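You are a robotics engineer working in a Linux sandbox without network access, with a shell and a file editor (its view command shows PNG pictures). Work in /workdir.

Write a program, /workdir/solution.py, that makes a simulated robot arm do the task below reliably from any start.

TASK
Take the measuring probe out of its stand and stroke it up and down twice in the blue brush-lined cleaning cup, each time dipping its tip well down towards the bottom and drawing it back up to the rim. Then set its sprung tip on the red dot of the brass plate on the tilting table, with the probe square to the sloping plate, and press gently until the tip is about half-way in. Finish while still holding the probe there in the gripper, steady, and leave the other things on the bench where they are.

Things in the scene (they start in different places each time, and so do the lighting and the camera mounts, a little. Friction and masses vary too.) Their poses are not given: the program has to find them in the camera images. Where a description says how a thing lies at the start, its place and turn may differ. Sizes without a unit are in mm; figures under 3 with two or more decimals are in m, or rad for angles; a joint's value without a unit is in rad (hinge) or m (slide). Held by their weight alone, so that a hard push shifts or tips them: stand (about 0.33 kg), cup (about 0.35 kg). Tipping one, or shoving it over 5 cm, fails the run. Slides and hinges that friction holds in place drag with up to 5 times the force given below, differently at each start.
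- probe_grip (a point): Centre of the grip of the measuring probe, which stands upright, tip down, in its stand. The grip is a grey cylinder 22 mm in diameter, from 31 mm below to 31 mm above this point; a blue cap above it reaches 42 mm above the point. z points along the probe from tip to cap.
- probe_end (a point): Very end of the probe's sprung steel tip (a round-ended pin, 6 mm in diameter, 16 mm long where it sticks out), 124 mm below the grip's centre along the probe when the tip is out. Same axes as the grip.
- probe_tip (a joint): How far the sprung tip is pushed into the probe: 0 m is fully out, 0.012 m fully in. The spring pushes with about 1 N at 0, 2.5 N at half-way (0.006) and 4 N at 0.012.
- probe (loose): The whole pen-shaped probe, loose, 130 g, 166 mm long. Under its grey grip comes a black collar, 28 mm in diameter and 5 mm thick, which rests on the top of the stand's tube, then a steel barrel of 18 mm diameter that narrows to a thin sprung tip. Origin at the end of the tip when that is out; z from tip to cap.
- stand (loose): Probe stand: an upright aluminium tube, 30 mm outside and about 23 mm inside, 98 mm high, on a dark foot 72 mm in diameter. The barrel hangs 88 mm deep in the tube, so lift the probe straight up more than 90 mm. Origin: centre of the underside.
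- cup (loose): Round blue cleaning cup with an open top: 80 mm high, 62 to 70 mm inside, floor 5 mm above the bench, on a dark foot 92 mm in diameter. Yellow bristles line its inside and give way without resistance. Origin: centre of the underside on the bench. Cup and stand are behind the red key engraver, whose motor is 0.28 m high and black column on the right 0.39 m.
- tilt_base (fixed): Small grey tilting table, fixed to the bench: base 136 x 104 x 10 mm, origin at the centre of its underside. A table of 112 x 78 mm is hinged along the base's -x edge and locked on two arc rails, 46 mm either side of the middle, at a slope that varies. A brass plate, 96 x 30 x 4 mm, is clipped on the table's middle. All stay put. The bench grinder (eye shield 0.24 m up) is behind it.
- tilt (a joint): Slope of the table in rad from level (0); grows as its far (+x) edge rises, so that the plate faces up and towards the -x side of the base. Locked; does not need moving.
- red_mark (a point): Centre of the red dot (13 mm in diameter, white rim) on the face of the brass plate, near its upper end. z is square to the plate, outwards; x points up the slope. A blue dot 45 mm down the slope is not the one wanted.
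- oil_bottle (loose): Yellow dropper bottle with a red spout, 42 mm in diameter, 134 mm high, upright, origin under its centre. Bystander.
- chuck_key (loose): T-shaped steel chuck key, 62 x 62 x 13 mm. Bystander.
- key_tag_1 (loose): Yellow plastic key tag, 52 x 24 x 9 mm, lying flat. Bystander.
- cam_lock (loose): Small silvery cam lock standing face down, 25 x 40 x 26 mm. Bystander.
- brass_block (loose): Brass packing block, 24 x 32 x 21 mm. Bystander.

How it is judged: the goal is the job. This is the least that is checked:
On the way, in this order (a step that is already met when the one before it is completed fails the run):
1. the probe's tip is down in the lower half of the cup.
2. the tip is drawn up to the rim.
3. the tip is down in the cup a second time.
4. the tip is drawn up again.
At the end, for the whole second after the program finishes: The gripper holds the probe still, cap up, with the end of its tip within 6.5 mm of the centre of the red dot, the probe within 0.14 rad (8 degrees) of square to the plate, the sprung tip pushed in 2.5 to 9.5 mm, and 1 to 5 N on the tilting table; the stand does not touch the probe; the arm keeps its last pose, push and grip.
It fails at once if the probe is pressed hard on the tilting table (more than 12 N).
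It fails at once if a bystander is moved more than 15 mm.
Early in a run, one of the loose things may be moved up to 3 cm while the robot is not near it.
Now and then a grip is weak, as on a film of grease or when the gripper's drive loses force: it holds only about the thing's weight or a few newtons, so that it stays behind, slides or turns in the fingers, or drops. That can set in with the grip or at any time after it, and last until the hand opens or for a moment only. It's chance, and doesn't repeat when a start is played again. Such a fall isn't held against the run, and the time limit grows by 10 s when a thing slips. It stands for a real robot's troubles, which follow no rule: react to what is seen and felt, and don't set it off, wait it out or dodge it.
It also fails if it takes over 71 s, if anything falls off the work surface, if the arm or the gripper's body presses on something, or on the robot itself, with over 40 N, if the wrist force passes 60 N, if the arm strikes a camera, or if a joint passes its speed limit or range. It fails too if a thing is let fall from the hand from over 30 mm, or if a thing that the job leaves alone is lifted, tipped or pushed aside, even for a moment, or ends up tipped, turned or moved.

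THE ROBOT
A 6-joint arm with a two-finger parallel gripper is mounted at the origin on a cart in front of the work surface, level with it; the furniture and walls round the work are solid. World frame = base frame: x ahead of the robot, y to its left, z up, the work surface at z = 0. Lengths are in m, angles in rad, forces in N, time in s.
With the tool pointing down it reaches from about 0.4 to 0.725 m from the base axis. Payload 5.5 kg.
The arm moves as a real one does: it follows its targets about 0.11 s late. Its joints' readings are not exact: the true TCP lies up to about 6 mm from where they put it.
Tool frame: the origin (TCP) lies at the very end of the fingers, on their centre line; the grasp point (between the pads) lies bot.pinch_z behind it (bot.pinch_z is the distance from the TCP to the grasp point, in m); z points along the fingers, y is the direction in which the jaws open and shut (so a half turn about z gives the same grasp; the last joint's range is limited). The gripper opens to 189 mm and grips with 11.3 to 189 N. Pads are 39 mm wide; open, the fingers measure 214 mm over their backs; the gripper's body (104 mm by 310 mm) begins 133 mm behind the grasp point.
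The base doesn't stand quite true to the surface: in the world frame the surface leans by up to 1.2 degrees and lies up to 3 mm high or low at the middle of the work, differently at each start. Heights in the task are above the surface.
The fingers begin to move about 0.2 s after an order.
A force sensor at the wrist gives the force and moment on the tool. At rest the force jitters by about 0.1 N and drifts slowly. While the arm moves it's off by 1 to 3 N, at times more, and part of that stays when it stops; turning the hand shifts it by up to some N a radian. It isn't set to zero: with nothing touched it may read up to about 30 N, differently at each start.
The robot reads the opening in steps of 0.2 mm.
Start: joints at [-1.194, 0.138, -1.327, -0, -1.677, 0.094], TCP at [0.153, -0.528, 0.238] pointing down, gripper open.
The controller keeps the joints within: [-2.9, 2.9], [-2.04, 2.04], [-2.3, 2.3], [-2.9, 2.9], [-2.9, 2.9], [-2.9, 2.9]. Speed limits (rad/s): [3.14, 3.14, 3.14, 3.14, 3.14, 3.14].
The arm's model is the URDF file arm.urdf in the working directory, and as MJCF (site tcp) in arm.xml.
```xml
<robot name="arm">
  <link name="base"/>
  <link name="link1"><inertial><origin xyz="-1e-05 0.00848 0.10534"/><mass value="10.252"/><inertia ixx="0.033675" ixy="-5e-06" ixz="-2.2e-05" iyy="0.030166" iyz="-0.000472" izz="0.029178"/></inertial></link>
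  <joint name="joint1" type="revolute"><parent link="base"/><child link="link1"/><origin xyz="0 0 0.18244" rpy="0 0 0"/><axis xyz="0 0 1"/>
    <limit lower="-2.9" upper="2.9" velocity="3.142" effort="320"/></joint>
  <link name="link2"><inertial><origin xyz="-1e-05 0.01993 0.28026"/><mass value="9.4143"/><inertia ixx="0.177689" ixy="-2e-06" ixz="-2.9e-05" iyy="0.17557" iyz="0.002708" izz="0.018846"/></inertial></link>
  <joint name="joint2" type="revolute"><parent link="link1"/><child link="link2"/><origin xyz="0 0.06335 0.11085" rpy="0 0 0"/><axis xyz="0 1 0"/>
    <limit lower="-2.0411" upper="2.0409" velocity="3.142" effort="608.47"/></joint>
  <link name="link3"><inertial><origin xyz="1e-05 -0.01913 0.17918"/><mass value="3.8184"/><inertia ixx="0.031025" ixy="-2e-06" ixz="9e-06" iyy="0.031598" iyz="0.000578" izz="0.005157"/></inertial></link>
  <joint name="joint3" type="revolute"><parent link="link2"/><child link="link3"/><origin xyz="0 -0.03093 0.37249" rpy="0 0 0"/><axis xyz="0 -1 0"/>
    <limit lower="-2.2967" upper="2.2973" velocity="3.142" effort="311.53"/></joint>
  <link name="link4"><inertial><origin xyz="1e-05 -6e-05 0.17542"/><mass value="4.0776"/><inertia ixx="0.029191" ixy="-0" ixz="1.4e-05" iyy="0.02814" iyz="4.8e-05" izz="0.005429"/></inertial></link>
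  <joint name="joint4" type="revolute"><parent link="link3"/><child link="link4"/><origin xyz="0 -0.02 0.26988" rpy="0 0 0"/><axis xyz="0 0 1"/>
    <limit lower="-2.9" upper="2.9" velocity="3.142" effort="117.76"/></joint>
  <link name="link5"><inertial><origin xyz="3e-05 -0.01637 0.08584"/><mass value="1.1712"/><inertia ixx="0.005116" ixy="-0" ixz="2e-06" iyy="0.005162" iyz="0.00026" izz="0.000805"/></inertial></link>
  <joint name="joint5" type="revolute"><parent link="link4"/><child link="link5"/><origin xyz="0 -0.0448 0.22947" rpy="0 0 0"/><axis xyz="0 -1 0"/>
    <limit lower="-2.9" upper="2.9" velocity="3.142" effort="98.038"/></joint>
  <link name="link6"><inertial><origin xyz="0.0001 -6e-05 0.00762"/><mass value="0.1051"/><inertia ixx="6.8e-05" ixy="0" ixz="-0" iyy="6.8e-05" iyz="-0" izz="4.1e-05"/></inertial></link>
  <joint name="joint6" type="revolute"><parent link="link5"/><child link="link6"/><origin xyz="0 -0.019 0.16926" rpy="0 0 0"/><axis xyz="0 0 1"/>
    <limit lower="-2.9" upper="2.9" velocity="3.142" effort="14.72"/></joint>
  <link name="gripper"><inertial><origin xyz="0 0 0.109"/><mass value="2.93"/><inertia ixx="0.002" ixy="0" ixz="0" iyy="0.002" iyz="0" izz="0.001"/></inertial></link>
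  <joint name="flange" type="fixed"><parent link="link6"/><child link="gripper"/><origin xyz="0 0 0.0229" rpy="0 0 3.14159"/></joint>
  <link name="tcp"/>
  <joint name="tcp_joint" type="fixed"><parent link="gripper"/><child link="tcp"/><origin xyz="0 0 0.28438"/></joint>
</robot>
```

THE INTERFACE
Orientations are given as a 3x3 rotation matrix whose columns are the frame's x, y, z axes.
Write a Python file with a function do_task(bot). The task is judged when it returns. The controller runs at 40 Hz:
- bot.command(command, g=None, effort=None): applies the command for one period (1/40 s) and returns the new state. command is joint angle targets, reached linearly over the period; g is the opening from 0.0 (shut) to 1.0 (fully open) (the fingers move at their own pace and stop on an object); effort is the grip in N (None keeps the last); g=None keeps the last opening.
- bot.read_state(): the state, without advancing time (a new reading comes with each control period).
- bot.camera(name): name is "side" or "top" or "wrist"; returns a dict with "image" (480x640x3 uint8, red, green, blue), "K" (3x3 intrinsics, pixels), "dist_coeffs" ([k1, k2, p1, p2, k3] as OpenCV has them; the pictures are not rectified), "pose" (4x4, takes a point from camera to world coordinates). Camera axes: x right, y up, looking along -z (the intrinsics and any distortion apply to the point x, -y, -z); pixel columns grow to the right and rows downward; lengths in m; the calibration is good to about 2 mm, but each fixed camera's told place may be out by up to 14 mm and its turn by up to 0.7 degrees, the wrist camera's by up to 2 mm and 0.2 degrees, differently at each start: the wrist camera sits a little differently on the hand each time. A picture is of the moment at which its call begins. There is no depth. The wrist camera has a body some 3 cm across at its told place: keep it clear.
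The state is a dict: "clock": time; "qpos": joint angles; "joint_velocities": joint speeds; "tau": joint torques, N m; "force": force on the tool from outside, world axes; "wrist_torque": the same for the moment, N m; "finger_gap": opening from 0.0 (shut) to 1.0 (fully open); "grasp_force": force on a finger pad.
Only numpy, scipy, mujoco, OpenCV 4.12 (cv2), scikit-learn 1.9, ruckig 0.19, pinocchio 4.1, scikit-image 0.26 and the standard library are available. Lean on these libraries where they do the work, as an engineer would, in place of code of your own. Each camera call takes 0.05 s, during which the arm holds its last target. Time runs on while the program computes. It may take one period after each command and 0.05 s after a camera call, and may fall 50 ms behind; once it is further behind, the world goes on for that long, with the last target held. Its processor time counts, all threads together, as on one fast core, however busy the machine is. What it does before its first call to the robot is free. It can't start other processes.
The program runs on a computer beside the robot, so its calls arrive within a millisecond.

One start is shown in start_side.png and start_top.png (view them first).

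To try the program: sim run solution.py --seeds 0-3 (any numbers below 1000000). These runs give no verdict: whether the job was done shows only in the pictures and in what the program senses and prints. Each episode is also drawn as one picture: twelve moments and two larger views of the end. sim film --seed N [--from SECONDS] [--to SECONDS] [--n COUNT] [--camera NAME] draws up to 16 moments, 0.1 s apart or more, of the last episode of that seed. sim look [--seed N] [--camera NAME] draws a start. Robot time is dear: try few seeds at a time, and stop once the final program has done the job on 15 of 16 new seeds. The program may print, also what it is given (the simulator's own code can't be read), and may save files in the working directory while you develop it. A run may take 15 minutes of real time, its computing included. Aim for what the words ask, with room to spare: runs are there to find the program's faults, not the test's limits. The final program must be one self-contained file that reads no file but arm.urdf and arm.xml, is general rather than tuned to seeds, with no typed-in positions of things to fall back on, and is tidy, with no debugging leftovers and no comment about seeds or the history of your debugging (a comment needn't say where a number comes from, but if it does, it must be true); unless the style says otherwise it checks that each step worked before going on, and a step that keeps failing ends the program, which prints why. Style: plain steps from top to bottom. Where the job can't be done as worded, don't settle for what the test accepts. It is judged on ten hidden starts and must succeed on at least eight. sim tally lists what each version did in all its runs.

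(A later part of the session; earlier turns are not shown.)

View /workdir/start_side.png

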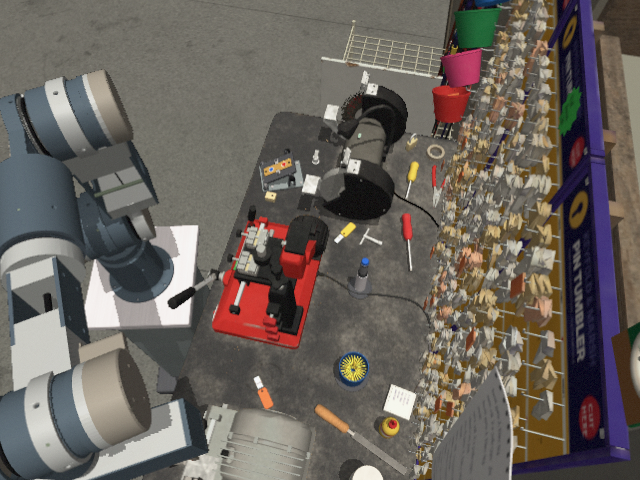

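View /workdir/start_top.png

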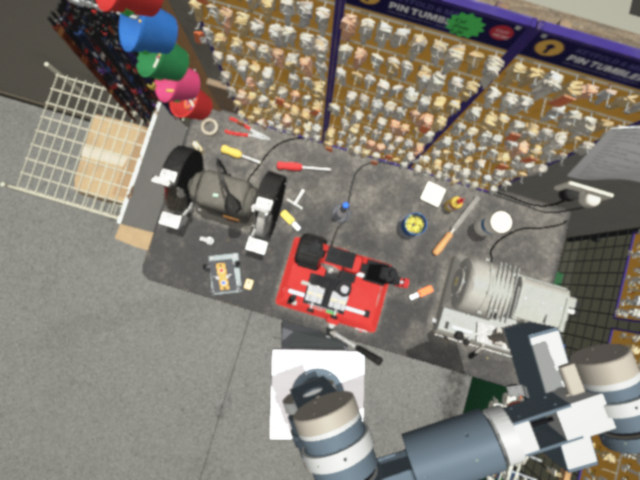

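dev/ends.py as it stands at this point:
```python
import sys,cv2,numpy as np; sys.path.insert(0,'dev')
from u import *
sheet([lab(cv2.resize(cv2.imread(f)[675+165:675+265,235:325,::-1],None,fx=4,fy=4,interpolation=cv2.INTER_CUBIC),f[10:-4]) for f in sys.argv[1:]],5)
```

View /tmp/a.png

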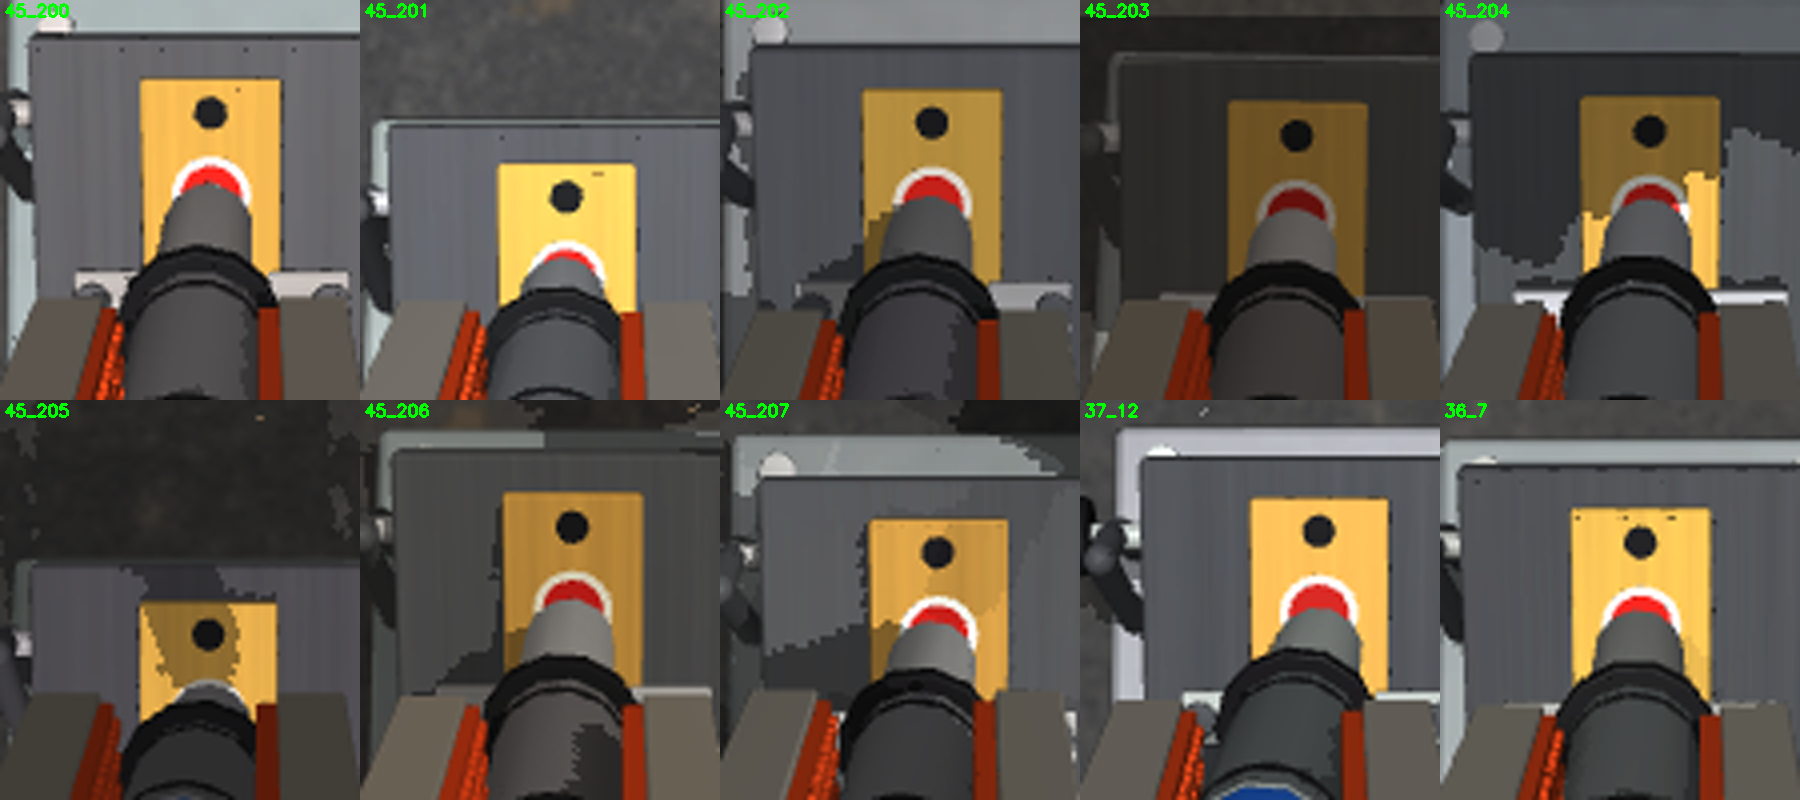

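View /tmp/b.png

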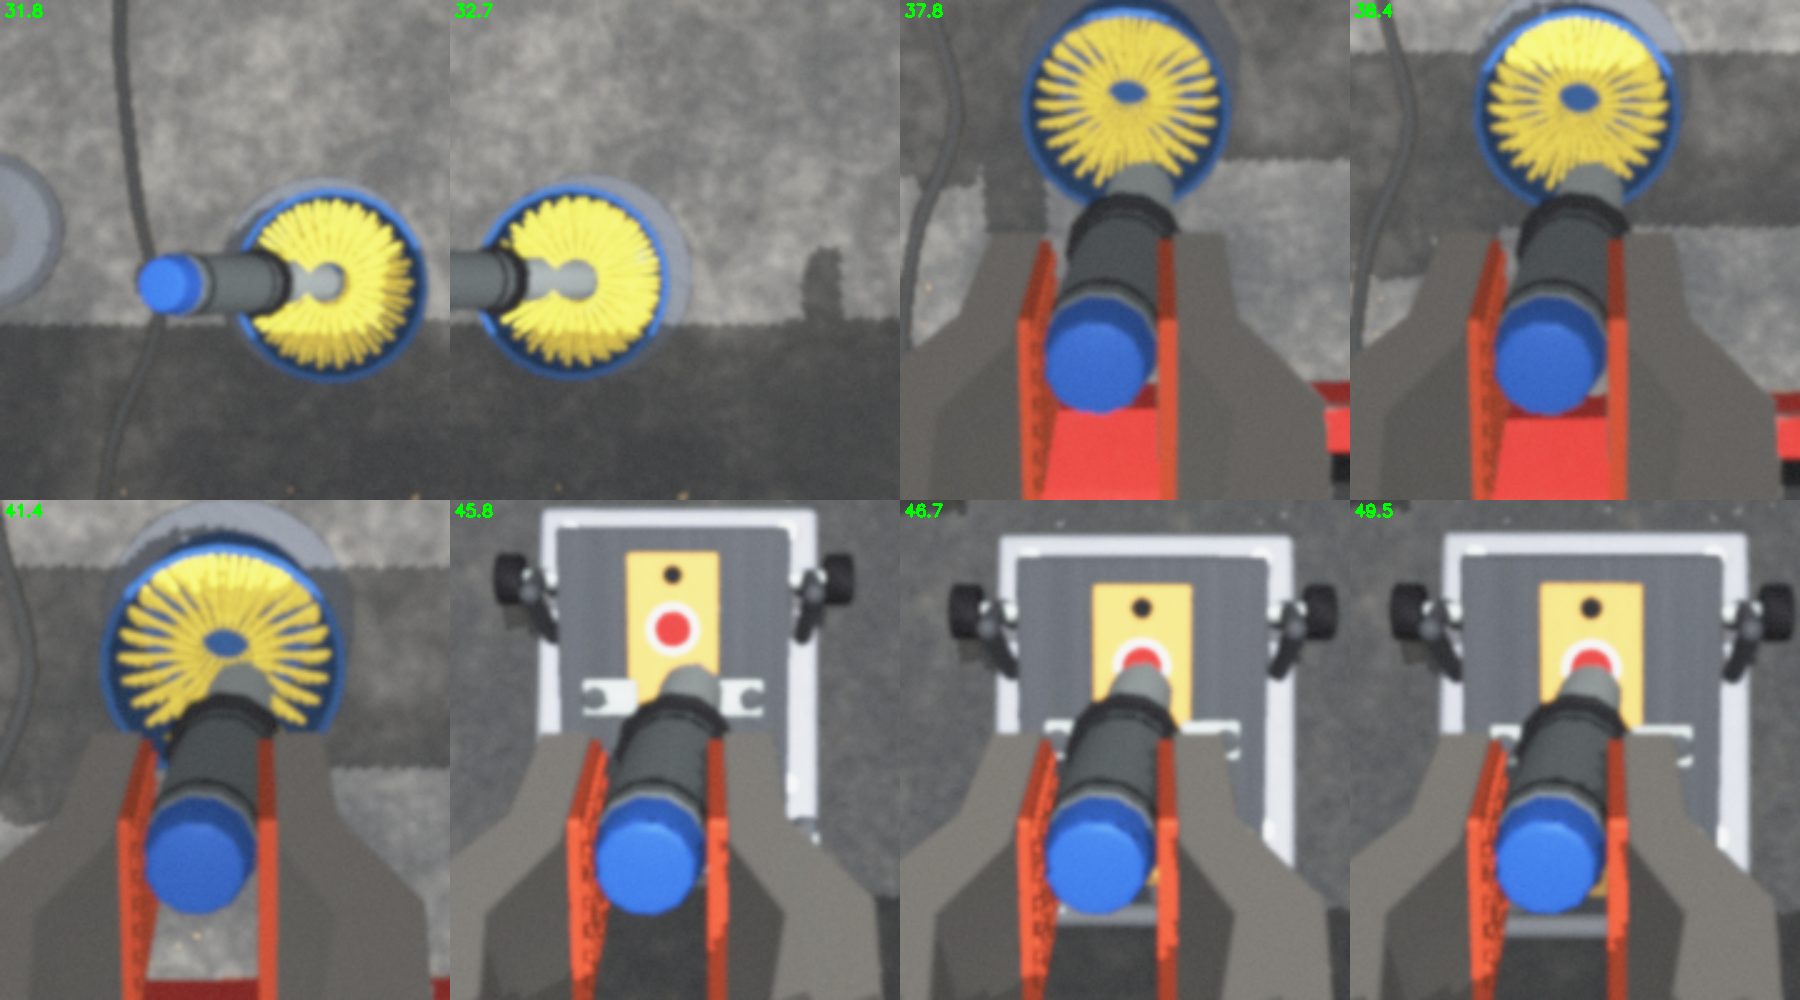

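```bash
cd /workdir; cat solution.py | sed -n '1,420p'; awk 'length>120' solution.py; grep -n -i -E "seed|DEV|debug" solution.py
```

```bash
cd /workdir; sed -n '420,900p' solution.py
```

```bash
cd /workdir; sim run solution.py --seeds 208-215; python dev/ends.py $(ls pics/film_*_20[89].png pics/film_*_21[0-5].png)
```

View /tmp/a.png

```text
"""Clean the measuring probe in the brush cup, then press its tip on the red dot.

The fixed cameras say roughly where things are, the wrist camera measures them
and watches the probe in the fingers, and the force sensor sets the final press.
Units are metres, radians, newtons and seconds.
"""
from collections import namedtuple
from contextlib import suppress

import cv2
import mujoco
import numpy as np
from scipy.optimize import least_squares

cv2.setNumThreads(1)

DT = 1 / 40
UP = np.array([0.0, 0.0, 1.0])

# The probe: distances are along it, from the end of the tip.
NOSE = [(0.0004, 0.0015), (0.0015, 0.0026), (0.003, 0.003), (0.036, 0.009)]   # (distance, radius)
COLLAR_AT, COLLAR_RADIUS = 0.088, 0.014
GRIP_AT, GRIP_RADIUS = 0.124, 0.011
CAP_AT = 0.1605                  # the middle of the cap
CAP = [(0.155, 0.0102), (0.166, 0.0083)]
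HOLD_AT = 0.139                  # high on the grip, so the hand's body clears the machines
TIP_IN_STAND = 0.010             # height of the tip while the probe hangs in its stand
SPRING_PRELOAD, SPRING_RATE, HALF_WAY = 1.0, 250.0, 0.006

# The cup and the plate.
CUP_HEIGHT, CUP_FLOOR = 0.080, 0.005
CUP_RIM_RADIUS, CUP_BASE_RADIUS = 0.038, 0.034
DIP_HEIGHT, DRAW_HEIGHT = 0.018, 0.088
DOT_RADIUS, DOT_SPACING = 0.0056, 0.045
FEEL_RANGE, FEEL_SPEED, PUSH_LIMIT = 0.011, 0.008, 5.0

# The hand.
FULL_GAP, PICK_GAP, EMPTY_GAP = 0.189, 0.046, 0.010
GRIP_FORCE, TIGHT_FORCE = 60.0, 180.0
GRIP_TRIES = 4
REGRIP_UNTIL = 40.0              # after this, a fresh grip would leave too little time for the job
BUMP_FORCE = 20.0
JOINT_SPEED = 2.2
CAMERA_IN_HAND = np.array([0.09, 0.01, -0.243])
HAND_LENGTH, UPRIGHT_REACH = 0.45, 0.705

# Stand and cup are in an aisle between the engraver and the wall. An upright
# hand clears both while its fingertips are this far behind the engraver.
AISLE_NEAR, AISLE_FAR = 0.085, 0.175
AISLE_HEIGHT = 0.165             # lowest point of hand or probe when moving along the aisle
CROSS_HEIGHT = 0.33              # the same when crossing the engraver's low, left end
LOOK_HEIGHT = 0.32               # of the open fingers when looking into the aisle


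class StepFailed(Exception):
    """A step did not have the result it should have."""


class OutOfReach(StepFailed):
    """A pose is beyond the arm's reach or its joints' ranges."""


class Bumped(StepFailed):
    """A move was stopped by an unexpected force."""


class ProbeLost(StepFailed):
    """The probe is no longer in the fingers."""


class GripUnsafe(StepFailed):
    """The probe is still held, but should be put back and gripped afresh."""


# ---------------------------------------------------------------- geometry

def unit(v):
    return v / np.linalg.norm(v)


def frame(z, x):
    """Rotation with the given z axis and its x axis as near as possible to x."""
    y = unit(np.cross(z, x))
    return np.column_stack([np.cross(y, unit(z)), y, unit(z)])


def rotation(rotvec):
    return cv2.Rodrigues(np.asarray(rotvec, float))[0]


def rotation_between(R0, R1):
    return cv2.Rodrigues(R1 @ R0.T)[0].ravel()


def circle(radius, axis, offset=0.0):
    """Points of a circle around an axis through the origin."""
    a = np.linspace(0, 2 * np.pi, 48, endpoint=False)
    local = np.column_stack([radius * np.cos(a), radius * np.sin(a), np.full_like(a, offset)])
    return local @ frame(axis, np.eye(3)[np.abs(axis).argmin()]).T


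# ---------------------------------------------------------------- the arm

class Arm:
    """Cartesian moves, the gripper and the wrist's senses."""

    def __init__(self, bot):
        self.bot = bot
        self.model = mujoco.MjModel.from_xml_path("arm.xml")
        self.data = mujoco.MjData(self.model)
        self.state = bot.read_state()
        self.target = np.array(self.state["qpos"])
        self.rest_force = np.array(self.state["force"])
        self.holding = False
        self.slipped = False         # whether the present grip has weakened or let the probe move
        self.orders = {}             # for the gripper, sent with the next command

    def fk(self, q):
        self.data.qpos[:] = q
        mujoco.mj_kinematics(self.model, self.data)
        return self.data.site_xpos[0].copy(), self.data.site_xmat[0].reshape(3, 3).copy()

    def ik(self, p, R, q):
        J = np.zeros((6, 6))
        low, high = self.model.jnt_range.T
        for _ in range(40):
            p0, R0 = self.fk(q)
            error = np.r_[p - p0, rotation_between(R0, R)]
            if np.linalg.norm(error) < 2e-5:
                return q
            mujoco.mj_comPos(self.model, self.data)
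            mujoco.mj_jacSite(self.model, self.data, J[:3], J[3:], 0)
            dq = J.T @ np.linalg.solve(J @ J.T + 1e-6 * np.eye(6), error)
            q = np.clip(q + dq / max(1.0, np.abs(dq).max() / 0.3), low + 0.02, high - 0.02)
        raise OutOfReach(f"the arm cannot reach {np.round(p, 3)}")

    def pose(self):
        """Where the hand is, by the joints' readings."""
        return self.fk(self.state["qpos"])

    def gap(self):
        return self.state["finger_gap"] * FULL_GAP

    def load(self):
        """Size of the force on the hand, relative to the reading at the start."""
        return np.linalg.norm(self.state["force"] - self.rest_force)

    def step(self, q=None):
        """One control period, watching the grip."""
        if q is not None:
            self.target = q
        self.state = self.bot.command(self.target, **self.orders)
        self.orders = {}
        if self.holding and self.gap() < EMPTY_GAP:
            self.holding = False
            raise ProbeLost("the probe slipped out of the fingers")
        if self.holding and self.state["grasp_force"] < 0.8 * GRIP_FORCE:
            self.tighten("the grip feels weak")

    def wait(self, seconds):
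        """Stay still; returns the mean force on the hand meanwhile."""
        forces = []
        for _ in range(round(seconds / DT)):
            self.step()
            forces.append(self.state["force"])
        return np.mean(forces, axis=0)

    def plan(self, poses, speed):
        """Joint targets through (position, rotation) poses, in straight lines with rounded corners."""
        p0, R0 = p, R = self.fk(self.target)
        legs, start = [], 0.0
        for p1, R1 in poses:
            shift, turn = p1 - p, rotation_between(R, R1)
            length = np.linalg.norm(shift)
            duration = max(0.3, 1.5 * length / speed, 2 * np.sqrt(length), 1.5 * np.linalg.norm(turn))
            legs.append((start, duration, shift, turn))
            start += 0.65 * duration
            p, R = p1, R1
        path = [self.target]
        for t in np.arange(DT, max(leg[0] + leg[1] for leg in legs) + DT, DT):
            p, R = p0, R0
            for start, duration, shift, turn in legs:
                u = min(max((t - start) / duration, 0.0), 1.0)
                u = u ** 3 * (10 - 15 * u + 6 * u ** 2)
                p, R = p + u * shift, rotation(u * turn) @ R
            q = self.ik(p, R, path[-1])
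            periods = int(np.abs(q - path[-1]).max() / (JOINT_SPEED * DT)) + 1
            path.extend(np.linspace(path[-1], q, periods + 1)[1:])
        return path[1:]

    def move(self, *poses, speed=0.35, bump=BUMP_FORCE):
        """Go through the poses, stopping if the force on the hand grows by more than 'bump'."""
        limit = self.load() + bump
        for q in self.plan(poses, speed):
            self.step(q)
            if self.load() > limit:
                self.target = np.array(self.state["qpos"])
                raise Bumped("the hand bumped into something")

    def open(self, gap):
        self.holding = self.slipped = False
        self.orders = {"g": gap / FULL_GAP, "effort": GRIP_FORCE}

    def close(self):
        """Grip the probe, allowing time for the fingers to get there."""
        self.orders = {"g": 0.0, "effort": GRIP_FORCE}
        self.wait(0.55 + 4 * (self.gap() - 2 * GRIP_RADIUS))
        self.holding = True

    def tighten(self, why):
        """Answer a slipping grip with more force."""
        if not self.slipped:
            print(f"{why}: squeezing harder")
            self.slipped = True
            self.orders = {"effort": TIGHT_FORCE}

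    def look(self):
        """A wrist picture, taken once the arm has settled."""
        self.wait(0.3)
        return self.bot.camera("wrist")


# ---------------------------------------------------------------- camera model

def project(view, points):
    T = view["pose"]
    p = (np.reshape(points, (-1, 3)) - T[:3, 3]) @ T[:3, :3] * [1, -1, -1]
    xy = p[:, :2] / p[:, 2:]
    r2 = (xy ** 2).sum(axis=1, keepdims=True)
    k1, k2, _, _, k3 = view["dist_coeffs"]
    return xy * (1 + r2 * (k1 + r2 * (k2 + r2 * k3))) * np.diag(view["K"])[:2] + view["K"][:2, 2]


def sample(view, pixels):
    """Red, green and blue of the picture at a 2-D array of pixel positions."""
    colours = cv2.remap(view["image"], pixels.astype(np.float32), None, cv2.INTER_LINEAR)
    return cv2.split(colours.astype(np.float32))


def colours_at(view, points):
    """The same at a 2-D array of world points."""
    return sample(view, project(view, points).reshape(*points.shape[:2], 2))


# Colour tests. A strictness below 1 also passes colours paled by glare or a smudged lens.

def is_blue(r, g, b, strictness):
    return (b > (1 + 0.6 * strictness) * r + 4) & (b > (1 + 0.2 * strictness) * g + 4)


def is_red(r, g, b, strictness):
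    return r > (1 + 0.7 * strictness) * np.maximum(g, b) + 8


def is_dull_blue(r, g, b, strictness):
    return is_blue(r, g, b, 0.6 * strictness)


# ---------------------------------------------------------------- rough search, fixed cameras

CELL = 0.003
GRID = np.dstack(np.meshgrid(np.arange(0.15, 0.8, CELL), np.arange(-0.65, 0.65, CELL), 0.0, indexing="ij"))


def plan_view(view, height):
    """The picture redrawn as a map of the level plane at this height."""
    return colours_at(view, GRID + height * UP)


def ring(inner, outer):
    n = int(outer / CELL)
    distance = CELL * np.hypot(*np.mgrid[-n:n + 1, -n:n + 1])
    return ((distance >= inner) & (distance <= outer)).astype(np.uint8)


def ring_mean(values, inner, outer):
    kernel = ring(inner, outer).astype(np.float32)
    return cv2.filter2D(values, -1, kernel / kernel.sum())


def above_surroundings(values):
    """Remove the local background, and with it any colour cast of the light or the lens."""
    return values + 128 - cv2.medianBlur((values + 128).clip(0, 255).astype(np.uint8), 37)


def cap_score(r, g, b):
    """A small bright blue spot on its own."""
    blue = above_surroundings(b - g).clip(0)
    return 2 * ring_mean(blue, 0, 0.007) - 4 * ring_mean(blue, 0.02, 0.03)


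def cup_score(r, g, b):
    """Yellow inside a blue ring."""
    yellow = above_surroundings(g - b)
    return 1.3 * np.minimum(ring_mean(yellow, 0.012, 0.026), -6 * ring_mean(yellow, 0.033, 0.041))


def red_dot_score(r, g, b):
    """A red spot on brass with a blue spot on brass nearby."""
    brass = 3 * ring_mean(np.minimum(r, g) - b, 0.009, 0.014)
    red, blue = (np.minimum(ring_mean(c, 0, 0.004) - ring_mean(c, 0.009, 0.014), brass)
                 for c in (2 * (r - g), b - r))
    return np.minimum(red, cv2.dilate(blue, ring(0.033, 0.055)))


def spot(name, score, height, region, top, side):
    """The place in a region of the map that scores best in both fixed cameras, good to about 3 cm."""
    from_top = score(*plan_view(top, height))
    from_side = cv2.dilate(score(*plan_view(side, height)), ring(0, 0.045))
    both = np.sqrt(from_top.clip(0) * from_side.clip(0)) * region
    best = np.unravel_index(both.argmax(), both.shape)
    if both[best] < 35:
        raise StepFailed(f"the fixed cameras do not show the {name}")
    return GRID[best] + height * UP


class Aisle:
    """Bench coordinates taken from the engraver's red base.

    'Depth' runs from the base's back edge towards the wall, and 'along' runs
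    to the left from the middle of that edge.
    """

    def __init__(self, top):
        red = is_red(*plan_view(top, 0.03), 0.7).astype(np.uint8)
        red = cv2.morphologyEx(red, cv2.MORPH_CLOSE, ring(0, 0.01))
        contours = cv2.findContours(red, cv2.RETR_EXTERNAL, cv2.CHAIN_APPROX_NONE)[0]
        base = max(map(cv2.convexHull, contours), key=cv2.contourArea)
        box = cv2.boxPoints(cv2.minAreaRect(base))[:, ::-1] * CELL + GRID[0, 0, :2]
        short, long = sorted(np.diff(box[:3], axis=0), key=np.linalg.norm)
        if not 0.18 < np.linalg.norm(short) < 0.32:
            raise StepFailed("the top camera does not show the engraver's base")
        short = short * np.sign(short @ box.mean(axis=0))
        self.back = np.r_[unit(short), 0.0]
        self.left = np.cross(UP, self.back)
        self.origin = np.r_[box.mean(axis=0) + short / 2, 0.0]
        self.half_length = np.linalg.norm(long) / 2

    def refine(self, view):
        """Correct the back edge from a wrist picture that shows it."""
        depths = np.arange(-0.05, 0.05, 0.001)
        alongs = np.linspace(-0.8, 0.8, 40) * self.half_length
        points = self.origin + depths[:, None, None] * self.back + alongs[:, None] * self.left
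        red = is_red(*colours_at(view, points), 0.8).mean(axis=1)
        if red.max() < 0.3:
            raise StepFailed("the wrist camera does not show the engraver's back edge")
        self.origin = self.origin + depths[red > 0.6 * red.max()].max() * self.back

    def depth(self, p):
        return (p - self.origin) @ self.back

    def along(self, p):
        return (p - self.origin) @ self.left

    def point(self, along, height, depth=0.11):
        return self.origin + depth * self.back + along * self.left + height * UP

    def hand(self, lean=0.0):
        """Hand pointing down, jaws along the aisle, its top leaning towards the robot by this much."""
        return frame(np.sin(lean) * self.back - np.cos(lean) * UP, self.back)

    def lean_at(self, p, wanted=0.0):
        """The lean nearest to the wanted one that fits in the aisle and reaches a point."""
        lever = -CAMERA_IN_HAND[2]
        least = max((self.depth(p) - AISLE_FAR) / lever, (np.hypot(*p[:2]) - UPRIGHT_REACH) / HAND_LENGTH)
        most = (self.depth(p) - AISLE_NEAR) / lever
        return max(least, min(wanted, most))


# ---------------------------------------------------------------- measuring, wrist camera

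ANGLES = np.linspace(0, 2 * np.pi, 24, endpoint=False)
DIRECTIONS = np.array([np.cos(ANGLES), np.sin(ANGLES)])

# A thing's colour, points of its outline relative to the point to be measured,
# and whether the colour fills the outline.
Shape = namedtuple("Shape", "name colour points solid", defaults=[True])
CUP = Shape("cup", is_dull_blue, np.vstack([circle(CUP_RIM_RADIUS, UP, CUP_HEIGHT),
                                            circle(CUP_BASE_RADIUS, UP, CUP_FLOOR)]), solid=False)


def cap_shape(axis):
    return Shape("probe's cap", is_blue, np.vstack([circle(radius, axis, at - CAP_AT) for at, radius in CAP]))


def extent(pixels):
    """How far a set of pixels reaches in each of the directions."""
    return (pixels @ DIRECTIONS).max(axis=0)


def width(extents):
    return extents + np.roll(extents, len(ANGLES) // 2)


def sharpen(view, pixels):
    """Move the outermost pixels, one for each direction, on to the nearest colour edge."""
    outwards, steps = DIRECTIONS.T, np.arange(-2.5, 3.01, 0.25)
    across = pixels[:, None] + steps[:, None] * outwards[:, None]
    sideways = (outwards[:, ::-1] * [1, -1])[:, None]
    colours = sum(np.dstack(sample(view, across + k * sideways)) for k in (-1, 0, 1))
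    strength = ((colours[:, 4:] - colours[:, :-4]) ** 2).sum(axis=2) ** 2 + 1e-6
    return pixels + outwards * (strength @ steps[2:-2] / strength.sum(axis=1))[:, None]


def find_outline(view, shape, guess, within):
    """Extent of the patch of the right colour and size that lies nearest to the guess."""
    expected = project(view, guess + shape.points)
    margin = within * view["K"][0, 0] / np.linalg.norm(guess - view["pose"][:3, 3])
    low = np.clip(expected.min(axis=0) - margin - 5, 0, [638, 478]).astype(int)
    high = np.clip(expected.max(axis=0) + margin + 5, 2, [640, 480]).astype(int)
    crop = cv2.GaussianBlur(view["image"][low[1]:high[1], low[0]:high[0]].astype(np.float32), (0, 0), 0.6)
    channels = cv2.split(cv2.resize(crop, None, fx=3, fy=3))
    wanted, patches = extent(expected), []
    for strictness in (1.0, 0.65, 0.4, 0.2):
        mask = shape.colour(*channels, strictness).astype(np.uint8)
        if shape.solid:                # cut off thin things of the same colour, such as the cup's rim
            mask = cv2.morphologyEx(mask, cv2.MORPH_OPEN, np.ones((int(width(wanted).min() / 3) * 2 + 1,) * 2))
        for contour in cv2.findContours(mask, cv2.RETR_EXTERNAL, cv2.CHAIN_APPROX_SIMPLE)[0]:
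            if len(contour) < 12:
                continue
```

```text
                continue
            pixels = (contour[:, 0] - 1) / 3 + low
            seen = extent(pixels)
            size = width(seen) / width(wanted)
            if 0.6 < size.min() and size.max() < 1.4:
                cost = np.abs(seen - wanted).mean() + 100 * np.abs(size - 1).mean() - 12 * strictness
                patches.append((cost, pixels))
    if not patches:
        raise StepFailed(f"the wrist camera does not show the {shape.name}")
    pixels = min(patches, key=lambda patch: patch[0])[1]
    outermost = pixels[(pixels @ DIRECTIONS).argmax(axis=0)]
    if shape.solid:
        outermost = sharpen(view, outermost)
    return (outermost * DIRECTIONS.T).sum(axis=1)


def locate(views, shape, guess, within=0.045, plane=None):
    """Fit a shape's position to its outline in the pictures.

    If the normal of a plane is given, the position stays in that plane through the guess.
    """
    outlines = [find_outline(view, shape, guess, within) for view in views]
    free = np.eye(3) if plane is None else frame(plane, np.array([1.0, 0, 0]))[:, :2]

    def misfit(shift):
        points = guess + free @ shift + shape.points
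        return np.concatenate([extent(project(v, points)) - seen for v, seen in zip(views, outlines)])

    shift = np.zeros(free.shape[1])
    for loss in ("soft_l1", "cauchy"):
        shift = least_squares(misfit, shift, loss=loss, x_scale=0.001, ftol=1e-4).x
    if np.median(np.abs(misfit(shift))) > 2.0:
        raise StepFailed(f"the outline of the {shape.name} does not fit")
    return guess + free @ shift


def collar_contrast(view, cap, axis, jaws):
    """How much darker the collar's place is than the barrel below and the grip above it."""
    front = np.cross(axis, jaws)
    if front @ (view["pose"][:3, 3] - (cap + (COLLAR_AT - CAP_AT) * axis)) < 0:
        front = -front
    a = np.linspace(-0.6, 0.6, 13)[:, None]
    outwards = np.cos(a) * front + np.sin(a) * jaws
    arcs = [(COLLAR_AT, COLLAR_RADIUS + d) for d in (0.0009, 0.0002, -0.0008, -0.0017, -0.0027)]
    arcs += [(GRIP_AT + d, GRIP_RADIUS) for d in (-0.01, 0.0, 0.01)]
    points = np.array([cap + (at - CAP_AT) * axis + radius * outwards for at, radius in arcs])
    light = np.log(np.max(colours_at(view, points), axis=0) + 10).mean(axis=1)
    barrel, collar, grip = light[:2].mean(), light[2:5].mean(), light[5:].mean()
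    return barrel - collar + 0.5 * (grip - collar) - 2 * np.ptp(light[5:])


class HeldProbe:
    """How the probe sits in the fingers, in the hand's frame, as the wrist camera sees it.

    The cap gives the position and the collar the turn about the jaws' axis.
    """

    def __init__(self, arm, cap, axis, rough):
        """Start from the world pose of the probe just gripped, which may be only a rough guess."""
        p, R = arm.pose()
        self.arm, self.rough = arm, rough
        self.size_bias = None        # how far out the distance is that the cap's size suggests
        self.cap, self.axis, self.trim = R.T @ (cap - p), R.T @ axis, np.zeros(3)

    @property
    def tip(self):
        return self.cap - CAP_AT * self.axis + self.trim

    @property
    def pitch(self):
        """The lean that the hand needs for the probe to stand upright."""
        return np.arctan2(self.axis[0], -self.axis[2])

    @property
    def towards_camera(self):
        return unit(CAMERA_IN_HAND - self.tip)

    def hand_pose(self, tip, R):
        """The pose that puts the tip at a world point with the hand turned as R."""
        return tip - R @ self.tip, R

    def check(self, view):
        """Measure the probe afresh; returns how far its tip has shifted in the hand."""
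        p, R = self.arm.pose()
        eye = view["pose"][:3, 3]
        old_cap, old_tip, axis = p + R @ self.cap, self.tip, R @ self.axis
        for span, count in ((0.5, 67), (0.03, 21)):
            sight = locate([view], cap_shape(axis), old_cap, within=0.025) - eye
            # The cap's size is only a rough guide to its distance: rely on it only after a slip.
            cap = eye + unit(sight) * np.linalg.norm(old_cap - eye)
            farther = np.linalg.norm(sight) - np.linalg.norm(old_cap - eye) - (self.size_bias or 0.0)
            slipped = (abs((cap - old_cap) @ R[:, 0]) > 0.0015
                       or self.size_bias is not None and abs(farther) > 0.01)
            if slipped or self.rough:
                cap = cap + farther * unit(sight)
            turns = np.linspace(-span, span, count)
            axes = [rotation(turn * R[:, 1]) @ axis for turn in turns]
            contrasts = np.array([collar_contrast(view, cap, candidate, R[:, 1]) for candidate in axes])
            if contrasts.max() > 0.12:
                axis = axes[np.argmax(contrasts - 0.5 * np.abs(turns))]
            elif slipped or self.rough:
                raise StepFailed("the wrist camera does not show the probe's collar")
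        self.cap, self.axis = R.T @ (cap - p), R.T @ axis
        shift = np.linalg.norm(self.tip - old_tip)
        if (slipped or shift > 0.01) and not self.rough:
            self.arm.tighten("the probe has moved in the fingers")
        if self.size_bias is None:
            self.size_bias = np.linalg.norm(sight) - np.linalg.norm(cap - eye)
        self.rough = False
        return shift

    def sight_tip(self, view):
        """Trim the tip's position from the outline of the grey nose against the brass plate."""
        p, R = self.arm.pose()
        tip = p + R @ self.tip
        profile = NOSE + [(COLLAR_AT, COLLAR_RADIUS - 0.0005)]
        nose = project(view, np.vstack([tip + circle(radius, R @ self.axis, at) for at, radius in profile]))
        a = np.linspace(-1.3, 1.3, 27)
        outwards = np.column_stack([np.sin(a), -np.cos(a)])
        edge = nose[(nose @ outwards.T).argmax(axis=0)]
        shifts = np.mgrid[-8:8:0.25, -8:8:0.25].reshape(2, -1).T
        (r0, _, b0), (r1, _, b1) = (sample(view, shifts[:, None] + edge + d * outwards) for d in (-1.2, 1.2))
        contrast = ((r1 - b1) - (r0 - b0)).mean(axis=1)
        if contrast.max() < 15:
            raise StepFailed("the wrist camera does not show the probe's nose against the plate")
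        camera = view["pose"]
        per_pixel = (camera[:3, 3] - tip) @ camera[:3, 2] / view["K"][0, 0]
        self.trim = self.trim + R.T @ camera[:3, :2] @ (shifts[contrast.argmax()] * [1, -1]) * per_pixel


# ---------------------------------------------------------------- the steps

Mark = namedtuple("Mark", "point normal upslope")


def retry(step, *args, tries=3):
    """Run a step until it works, a few times at most."""
    for tries_left in reversed(range(tries)):
        try:
            return step(*args)
        except StepFailed as error:
            if isinstance(error, (ProbeLost, GripUnsafe)) or not tries_left:
                raise
            print(f"{step.__name__}: {error}; trying again")


def enter_aisle(arm, aisle):
    """Rise, go round the engraver's tall column and check where the aisle is."""
    p, R = arm.pose()
    arm.move((p + 0.17 * UP, R),
             (aisle.point(-aisle.half_length - 0.12, 0.38, depth=0.07), aisle.hand()),
             (aisle.point(-aisle.half_length / 2, LOOK_HEIGHT), aisle.hand()), speed=0.5)
    aisle.refine(arm.look())


def measure_from(arm, poses, shape, guess, within):
    """Locate a thing in wrist pictures from several poses, nearest pose first."""
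    views = []
    for pose in sorted(poses, key=lambda pose: np.linalg.norm(pose[0] - arm.pose()[0])):
        arm.move(pose)
        views.append(arm.look())
    found = locate(views, shape, guess, within)
    if abs(found[2] - guess[2]) > 0.025:
        raise StepFailed(f"the {shape.name} is not at the height it should be")
    return found


def measure_in_aisle(arm, aisle, shape, guess):
    """Locate a thing from abreast of it and from nearer the middle of the aisle."""
    along = aisle.along(guess)
    poses = [(aisle.point(stop, LOOK_HEIGHT), aisle.hand()) for stop in (along, along - np.copysign(0.12, along))]
    return measure_from(arm, poses, shape, guess, within=0.06)


def crossing(aisle, dot, drop):
    """Hand poses from the aisle to above the plate, for a load reaching 'drop' below the fingers."""
    R, height = aisle.hand(0.3), CROSS_HEIGHT + drop
    return [(aisle.point(aisle.half_length - 0.03, height), R),
            (aisle.point(aisle.along(dot) - 0.05, height, depth=aisle.depth(dot) - 0.02), R)]


def measure_plate(arm, aisle, guess, set_backs):
    """Locate the red and the blue dot; the line between them gives the slope.

    Each try takes the next of the set-backs, so that it uses another part of the lens.
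    """
    R, set_back = aisle.hand(0.35), next(set_backs)
    views = []
    for sideways in (0.06, -0.06):
        arm.move((guess + R @ [-set_back, sideways, -0.19], R))
        views.append(arm.look())
    disc = circle(DOT_RADIUS, -R[:, 2])
    red = locate(views, Shape("red dot", is_red, disc), guess, within=0.07)
    blue = locate(views, Shape("blue dot", is_blue, disc), red - DOT_SPACING * R[:, 0])
    upslope = unit(red - blue)
    if abs(np.linalg.norm(red - blue) - DOT_SPACING) > 0.003:
        raise StepFailed("the two dots are not the right distance apart")
    return Mark(red, unit(UP - upslope[2] * upslope), upslope)


def take_from_stand(arm, aisle, cap):
    """Grip the upright probe from above and lift it straight out; also returns where its cap was."""
    R = aisle.hand(aisle.lean_at(cap))
    to_grasp = (HOLD_AT - CAP_AT) * UP + arm.bot.pinch_z * R[:, 2]
    arm.open(PICK_GAP)
    arm.move((cap + to_grasp + 0.14 * UP, R))
    arm.move((cap + to_grasp + 0.06 * UP, R))
    cap = locate([arm.look()], cap_shape(UP), cap, plane=UP)
    return grip_and_lift(arm, (cap + to_grasp, R), cap, UP, rough=False), cap


def take_from_cup(arm, aisle, cap, cup):
    """Grip the probe where it leans in the cup; the closing jaws right its sideways lean."""
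    foot = cup + CUP_FLOOR * UP
    sideways = (cap - foot) @ aisle.left
    axis = unit(cap - foot - sideways * aisle.left)
    hold = foot + HOLD_AT * axis
    R = aisle.hand(aisle.lean_at(hold, np.clip(-np.arcsin(axis @ aisle.back), -0.15, 0.25)))
    grasp = hold + arm.bot.pinch_z * R[:, 2]
    arm.open(PICK_GAP + 2 * abs(sideways))
    arm.move((grasp + 0.14 * UP, R))
    arm.move((grasp + 0.06 * UP, R))
    return grip_and_lift(arm, (grasp, R), foot + CAP_AT * axis, axis, rough=True)


def grip_and_lift(arm, grasp, cap, axis, rough):
    """Go down to the grasp pose, grip, lift, and see that the probe has come along."""
    arm.move(grasp, speed=0.12)
    arm.wait(0.25)
    arm.close()
    probe = HeldProbe(arm, cap, axis, rough)
    arm.move((grasp[0] + (AISLE_HEIGHT - TIP_IN_STAND) * UP, grasp[1]), speed=0.15)
    probe.check(arm.look())
    return probe


def pick_up(arm, aisle, cap_in_stand, cup):
    """Take the probe from its stand or, if it has slipped into the cup, from there.

    Returns the held probe and the best knowledge of where its cap is when in the stand.
    """
    arm.open(FULL_GAP)
    try:
        cap = retry(measure_in_aisle, arm, aisle, cap_shape(UP), cap_in_stand, tries=2)
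    except StepFailed as error:
        print(f"{error}; looking in the cup")
        over_cup = [(aisle.point(aisle.along(cup) + side, LOOK_HEIGHT, aisle.depth(cup)), aisle.hand(0.3))
                    for side in (-0.04, 0.04)]
        cap = measure_from(arm, over_cup, cap_shape(UP), cup + 0.15 * UP, within=0.09)
    if np.linalg.norm((cap - cup)[:2]) < 2 * CUP_RIM_RADIUS:
        return take_from_cup(arm, aisle, cap, cup), cap_in_stand
    return take_from_stand(arm, aisle, cap)


def clear_of_things(arm, probe):
    """The present pose, raised if need be so that the tip passes over the things in the aisle."""
    p, R = arm.pose()
    return p + max(0.0, AISLE_HEIGHT - (p + R @ probe.tip)[2]) * UP, R


def fits_stand(aisle, probe, cap_in_stand):
    """Whether the aisle lets the hand hold the probe upright enough to enter the stand."""
    return abs(aisle.lean_at(cap_in_stand, probe.pitch) - probe.pitch) < 0.13


def check_grip(arm, aisle, probe, cap_in_stand):
    """Give up a grip that has slipped, if the stand can take the probe and there is time."""
    if arm.slipped and fits_stand(aisle, probe, cap_in_stand) and arm.state["clock"] < REGRIP_UNTIL:
        raise GripUnsafe("this grip has slipped")


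def put_back(arm, aisle, probe, cap_in_stand):
    """Lower the probe into its stand until the collar is just above the tube."""
    seat = cap_in_stand - CAP_AT * UP
    p, R = arm.pose()
    if aisle.depth(p) < 0:
        arm.move((p + 0.05 * R @ probe.axis, R), *reversed(crossing(aisle, p, probe.tip[2])),
                 probe.hand_pose(aisle.point(aisle.along(seat), AISLE_HEIGHT + 0.06), aisle.hand(0.1)))
    else:
        arm.move(clear_of_things(arm, probe))
    for _ in range(3):
        R = aisle.hand(aisle.lean_at(cap_in_stand, probe.pitch))
        arm.move(probe.hand_pose(seat + 0.15 * UP, R))
        if probe.check(arm.look()) < 0.004:
            break
    if not fits_stand(aisle, probe, cap_in_stand):
        raise StepFailed("the probe has turned too far in the fingers to go back into its stand")

    # Slide it along its own axis through the middle of the tube; a tilted probe cannot go as deep.
    R = aisle.hand(aisle.lean_at(cap_in_stand, probe.pitch))
    axis, middle = R @ probe.axis, seat + 0.075 * UP
    depth = 0.069 if axis[2] > np.cos(0.06) else 0.056
    arm.move(probe.hand_pose(middle + 0.03 * axis, R), speed=0.15)
    arm.move(probe.hand_pose(middle - 0.05 * axis, R), speed=0.08, bump=10.0)
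    with suppress(Bumped):             # the collar has met the tube early
        arm.move(probe.hand_pose(middle - depth * axis, R), speed=0.025, bump=5.0)
    arm.wait(0.15)


def back_away(arm, aisle):
    """Open the fingers a little and rise clear of the probe."""
    arm.open(PICK_GAP)
    arm.wait(0.5)
    p, R = arm.pose()
    if aisle.depth(p) < 0 or p[2] > CROSS_HEIGHT + 0.05:
        raise StepFailed("the probe fell outside the aisle, where it cannot be picked up")
    arm.move((np.r_[p[:2], max(p[2], 0.28)], R), speed=0.25)


def bring_to_cup(arm, aisle, probe, cup):
    """Carry the probe above the cup; returns where the cup is now."""
    R = aisle.hand(aisle.lean_at(cup, probe.pitch))
    rim_in_hand = [max(probe.tip[0], 0.0), 0.0, probe.tip[2] + AISLE_HEIGHT - CUP_HEIGHT]   # clear of the fingers
    arm.move((cup + CUP_HEIGHT * UP - R @ rim_in_hand, R))
    view = arm.look()
    probe.check(view)
    return locate([view], CUP, cup, plane=UP)


def stroke(arm, aisle, probe, cup):
    """Dip the tip towards the bottom of the cup and draw it back up to the rim."""
    R = aisle.hand(aisle.lean_at(cup, probe.pitch))
    centred = cup - 0.03 * (R @ probe.axis) * [1, 1, 0]
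    at_rim = probe.hand_pose(centred + DRAW_HEIGHT * UP, R)
    if np.linalg.norm(at_rim[0] - arm.pose()[0]) > 0.004:
        arm.move(at_rim, speed=0.2)
    arm.move(probe.hand_pose(centred + DIP_HEIGHT * UP, R), speed=0.12)
    arm.wait(0.2)
    arm.move(at_rim, speed=0.12)
    if probe.check(arm.look()) > 0.004:
        arm.move(probe.hand_pose(centred + DRAW_HEIGHT * UP, R), speed=0.12)


def carry_to_plate(arm, aisle, probe, mark):
    """Rise into the middle of the aisle and cross the engraver to above the plate."""
    along = aisle.along(arm.pose()[0])
    arm.move(clear_of_things(arm, probe),
             probe.hand_pose(aisle.point(along, AISLE_HEIGHT + 0.06), aisle.hand(0.1)),
             *crossing(aisle, mark.point, probe.tip[2]), speed=0.4)


def square_to(mark, probe):
    """The hand's rotation that stands the probe square to the plate."""
    return frame(mark.normal, mark.upslope) @ frame(probe.axis, np.array([1.0, 0, 0])).T


def take_aim(arm, probe, mark):
    """Hover where the camera shows the nose on bare brass below the dot; returns the dot's place."""
    R = square_to(mark, probe)
    hover = mark.point - 0.018 * mark.upslope + 0.045 * R @ probe.towards_camera
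    try:
        arm.move(probe.hand_pose(hover, R), speed=0.3)
    except OutOfReach:
        raise GripUnsafe("as the probe now sits, the arm cannot hold it square to the plate") from None
    view = arm.look()
    shift = probe.check(view)
    if arm.slipped and probe.pitch > 0.2:
        raise GripUnsafe("the probe has turned in the fingers, which hides its tip")
    if shift > 0.005:
        raise StepFailed("the probe has shifted in the fingers")
    probe.sight_tip(view)
    disc = Shape("red dot", is_red, circle(DOT_RADIUS, mark.normal))
    return locate([view], disc, mark.point, within=0.015, plane=mark.normal)


def press_on_mark(arm, probe, mark):
    """Feel for the plate at the red dot and push the tip half-way in."""
    dot = take_aim(arm, probe, mark)
    R = square_to(mark, probe)

    def pose_at(height):
        return probe.hand_pose(dot + height * mark.normal, R)

    def height_now():
        return (arm.pose()[0] + R @ probe.tip - dot) @ mark.normal

    arm.move(pose_at(FEEL_RANGE), speed=0.1)
    if probe.check(arm.look()) > 0.005:
        raise StepFailed("the probe has shifted in the fingers")
    zero = arm.wait(0.25)

    # Creep down. The spring's preload makes the force jump when the tip touches.
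    heights, pushes, touch = [], [], None
    height = FEEL_RANGE
    while touch is None or height > touch - HALF_WAY:
        height -= FEEL_SPEED * DT
        arm.step(arm.ik(*pose_at(height), arm.target))
        heights.append(height_now())
        pushes.append((arm.state["force"] - zero) @ mark.normal)
        if pushes[-1] > PUSH_LIMIT:
            arm.step(arm.ik(*pose_at(heights[-1] + 0.001), arm.target))
            raise StepFailed("the push rose too fast")
        if touch is None and len(pushes) > 4 and min(pushes[-4:]) > 0.65 * SPRING_PRELOAD:
            touch = heights[-4]
            # An early or late touch shows an error along the line of sight, which also spoils the aim.
            error = -touch * probe.towards_camera / (probe.towards_camera @ probe.axis)
            if np.linalg.norm(np.cross(error, probe.axis)) > 0.002:
                probe.trim = probe.trim + error
                raise StepFailed(f"the tip met the plate {abs(touch) * 1000:.0f} mm from where expected")
        if touch is None and height < -FEEL_RANGE:
            raise StepFailed("the tip did not meet the plate")

    # The spring's force must agree with the travel, and the probe must not have moved.
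    arm.wait(0.3)
    push = (arm.wait(0.3) - zero) @ mark.normal
    travel = touch - height_now()
    if probe.check(arm.bot.camera("wrist")) > 0.004:
        raise StepFailed("the probe shifted in the fingers while pressing")
    if abs((push - SPRING_PRELOAD) / SPRING_RATE - HALF_WAY) > 0.0025:
        raise StepFailed(f"the push on the plate is {push:.1f} N")
    print(f"the tip is {travel * 1000:.1f} mm in, pushing with {push:.1f} N")


def do_job(bot):
    arm = Arm(bot)

    # Find everything roughly: probe and cup are behind the engraver, the plate is to its left.
    top, side = bot.camera("top"), bot.camera("side")
    aisle = Aisle(top)
    behind = (aisle.depth(GRID) > 0) & (aisle.depth(GRID) < 0.28)
    beside = (aisle.depth(GRID) < 0) & (aisle.along(GRID) > aisle.half_length)
    cap = spot("probe", cap_score, TIP_IN_STAND + CAP_AT, behind, top, side)
    cup = spot("cup", cup_score, CUP_HEIGHT, behind, top, side) - CUP_HEIGHT * UP
    dot = spot("red dot", red_dot_score, 0.06, beside, top, side)

    # Measure the cup and the plate while the empty hand leaves the view free.
    enter_aisle(arm, aisle)
    cup = retry(measure_in_aisle, arm, aisle, CUP, cup)
    arm.move(*crossing(aisle, dot, 0.02), speed=0.45)
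    mark = retry(measure_plate, arm, aisle, dot, iter([0.02, 0.08, -0.02]))
    arm.move(*reversed(crossing(aisle, dot, 0.02)), speed=0.45)

    # Take the probe, clean it and press it on the dot. If the grip fails, take it again and carry on.
    probe, strokes = None, 0
    for attempt in range(GRIP_TRIES):
        try:
            if arm.holding:
                put_back(arm, aisle, probe, cap)
            if attempt:
                back_away(arm, aisle)
            probe, cap = pick_up(arm, aisle, cap, cup)
            check_grip(arm, aisle, probe, cap)
            if strokes < 2:
                cup = retry(bring_to_cup, arm, aisle, probe, cup)
                check_grip(arm, aisle, probe, cap)
            while strokes < 2:
                stroke(arm, aisle, probe, cup)
                strokes += 1
                check_grip(arm, aisle, probe, cap)
            carry_to_plate(arm, aisle, probe, mark)
            retry(press_on_mark, arm, probe, mark, tries=4)
            return
        except (ProbeLost, GripUnsafe) as error:
            print(f"{error}; taking the probe again")
    raise StepFailed(f"the grip failed {GRIP_TRIES} times")


def do_task(bot):
    try:
        do_job(bot)
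    except StepFailed as error:
        print(f"Stopped: {error}.")
    else:
        print("Done: the probe is cleaned and held on the red dot.")
```

```text
seed 208: ran (33.23 s, 0.06 s of it while the program computed)
  peaks (forces smoothed over 0.04 s; joint_speed as a share of its limit): {'wrist_N': 9.68, 'joint_speed': 0.59}
  printed:
    the tip is 6.0 mm in, pushing with 2.5 N
    Done: the probe is cleaned and held on the red dot.
seed 209: ran (33.11 s, 0.06 s of it while the program computed)
  peaks (forces smoothed over 0.04 s; joint_speed as a share of its limit): {'wrist_N': 6.37, 'joint_speed': 0.42}
  printed:
    the tip is 6.0 mm in, pushing with 2.7 N
    Done: the probe is cleaned and held on the red dot.
seed 210: ran (33.26 s, 0.06 s of it while the program computed)
  peaks (forces smoothed over 0.04 s; joint_speed as a share of its limit): {'wrist_N': 7.03, 'joint_speed': 0.45}
  printed:
    the tip is 6.0 mm in, pushing with 2.6 N
    Done: the probe is cleaned and held on the red dot.
seed 211: ran (34.38 s, 0.05 s of it while the program computed)
  peaks (forces smoothed over 0.04 s; joint_speed as a share of its limit): {'wrist_N': 6.72, 'joint_speed': 0.47}
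  printed:
    the tip is 6.1 mm in, pushing with 2.7 N
    Done: the probe is cleaned and held on the red dot.
seed 212: ran (33.31 s, 0.06 s of it while the program computed)
  peaks (forces smoothed over 0.04 s; joint_speed as a share of its limit): {'wrist_N': 6.97, 'joint_speed': 0.52}
  printed:
    the tip is 6.0 mm in, pushing with 2.6 N
    Done: the probe is cleaned and held on the red dot.
seed 213: ran (33.63 s, 0.06 s of it while the program computed)
  peaks (forces smoothed over 0.04 s; joint_speed as a share of its limit): {'wrist_N': 7.49, 'joint_speed': 0.59}
  printed:
    the tip is 6.1 mm in, pushing with 2.5 N
    Done: the probe is cleaned and held on the red dot.
seed 214: ran (33.58 s, 0.06 s of it while the program computed)
  peaks (forces smoothed over 0.04 s; joint_speed as a share of its limit): {'wrist_N': 7.52, 'joint_speed': 0.49}
  printed:
    the tip is 6.0 mm in, pushing with 2.7 N
    Done: the probe is cleaned and held on the red dot.
seed 215: ran (33.1 s, 0.05 s of it while the program computed)
  peaks (forces smoothed over 0.04 s; joint_speed as a share of its limit): {'wrist_N': 5.13, 'joint_speed': 0.55}
  printed:
    the tip is 6.0 mm in, pushing with 2.5 N
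    Done: the probe is cleaned and held on the red dot.
seed 208 drawn, picture: /workdir/pics/film_53_208.png
seed 209 drawn, picture: /workdir/pics/film_53_209.png
seed 210 drawn, picture: /workdir/pics/film_53_210.png
seed 211 drawn, picture: /workdir/pics/film_53_211.png
seed 212 drawn, picture: /workdir/pics/film_53_212.png
seed 213 drawn, picture: /workdir/pics/film_53_213.png
seed 214 drawn, picture: /workdir/pics/film_53_214.png
seed 215 drawn, picture: /workdir/pics/film_53_215.png
8 run
```

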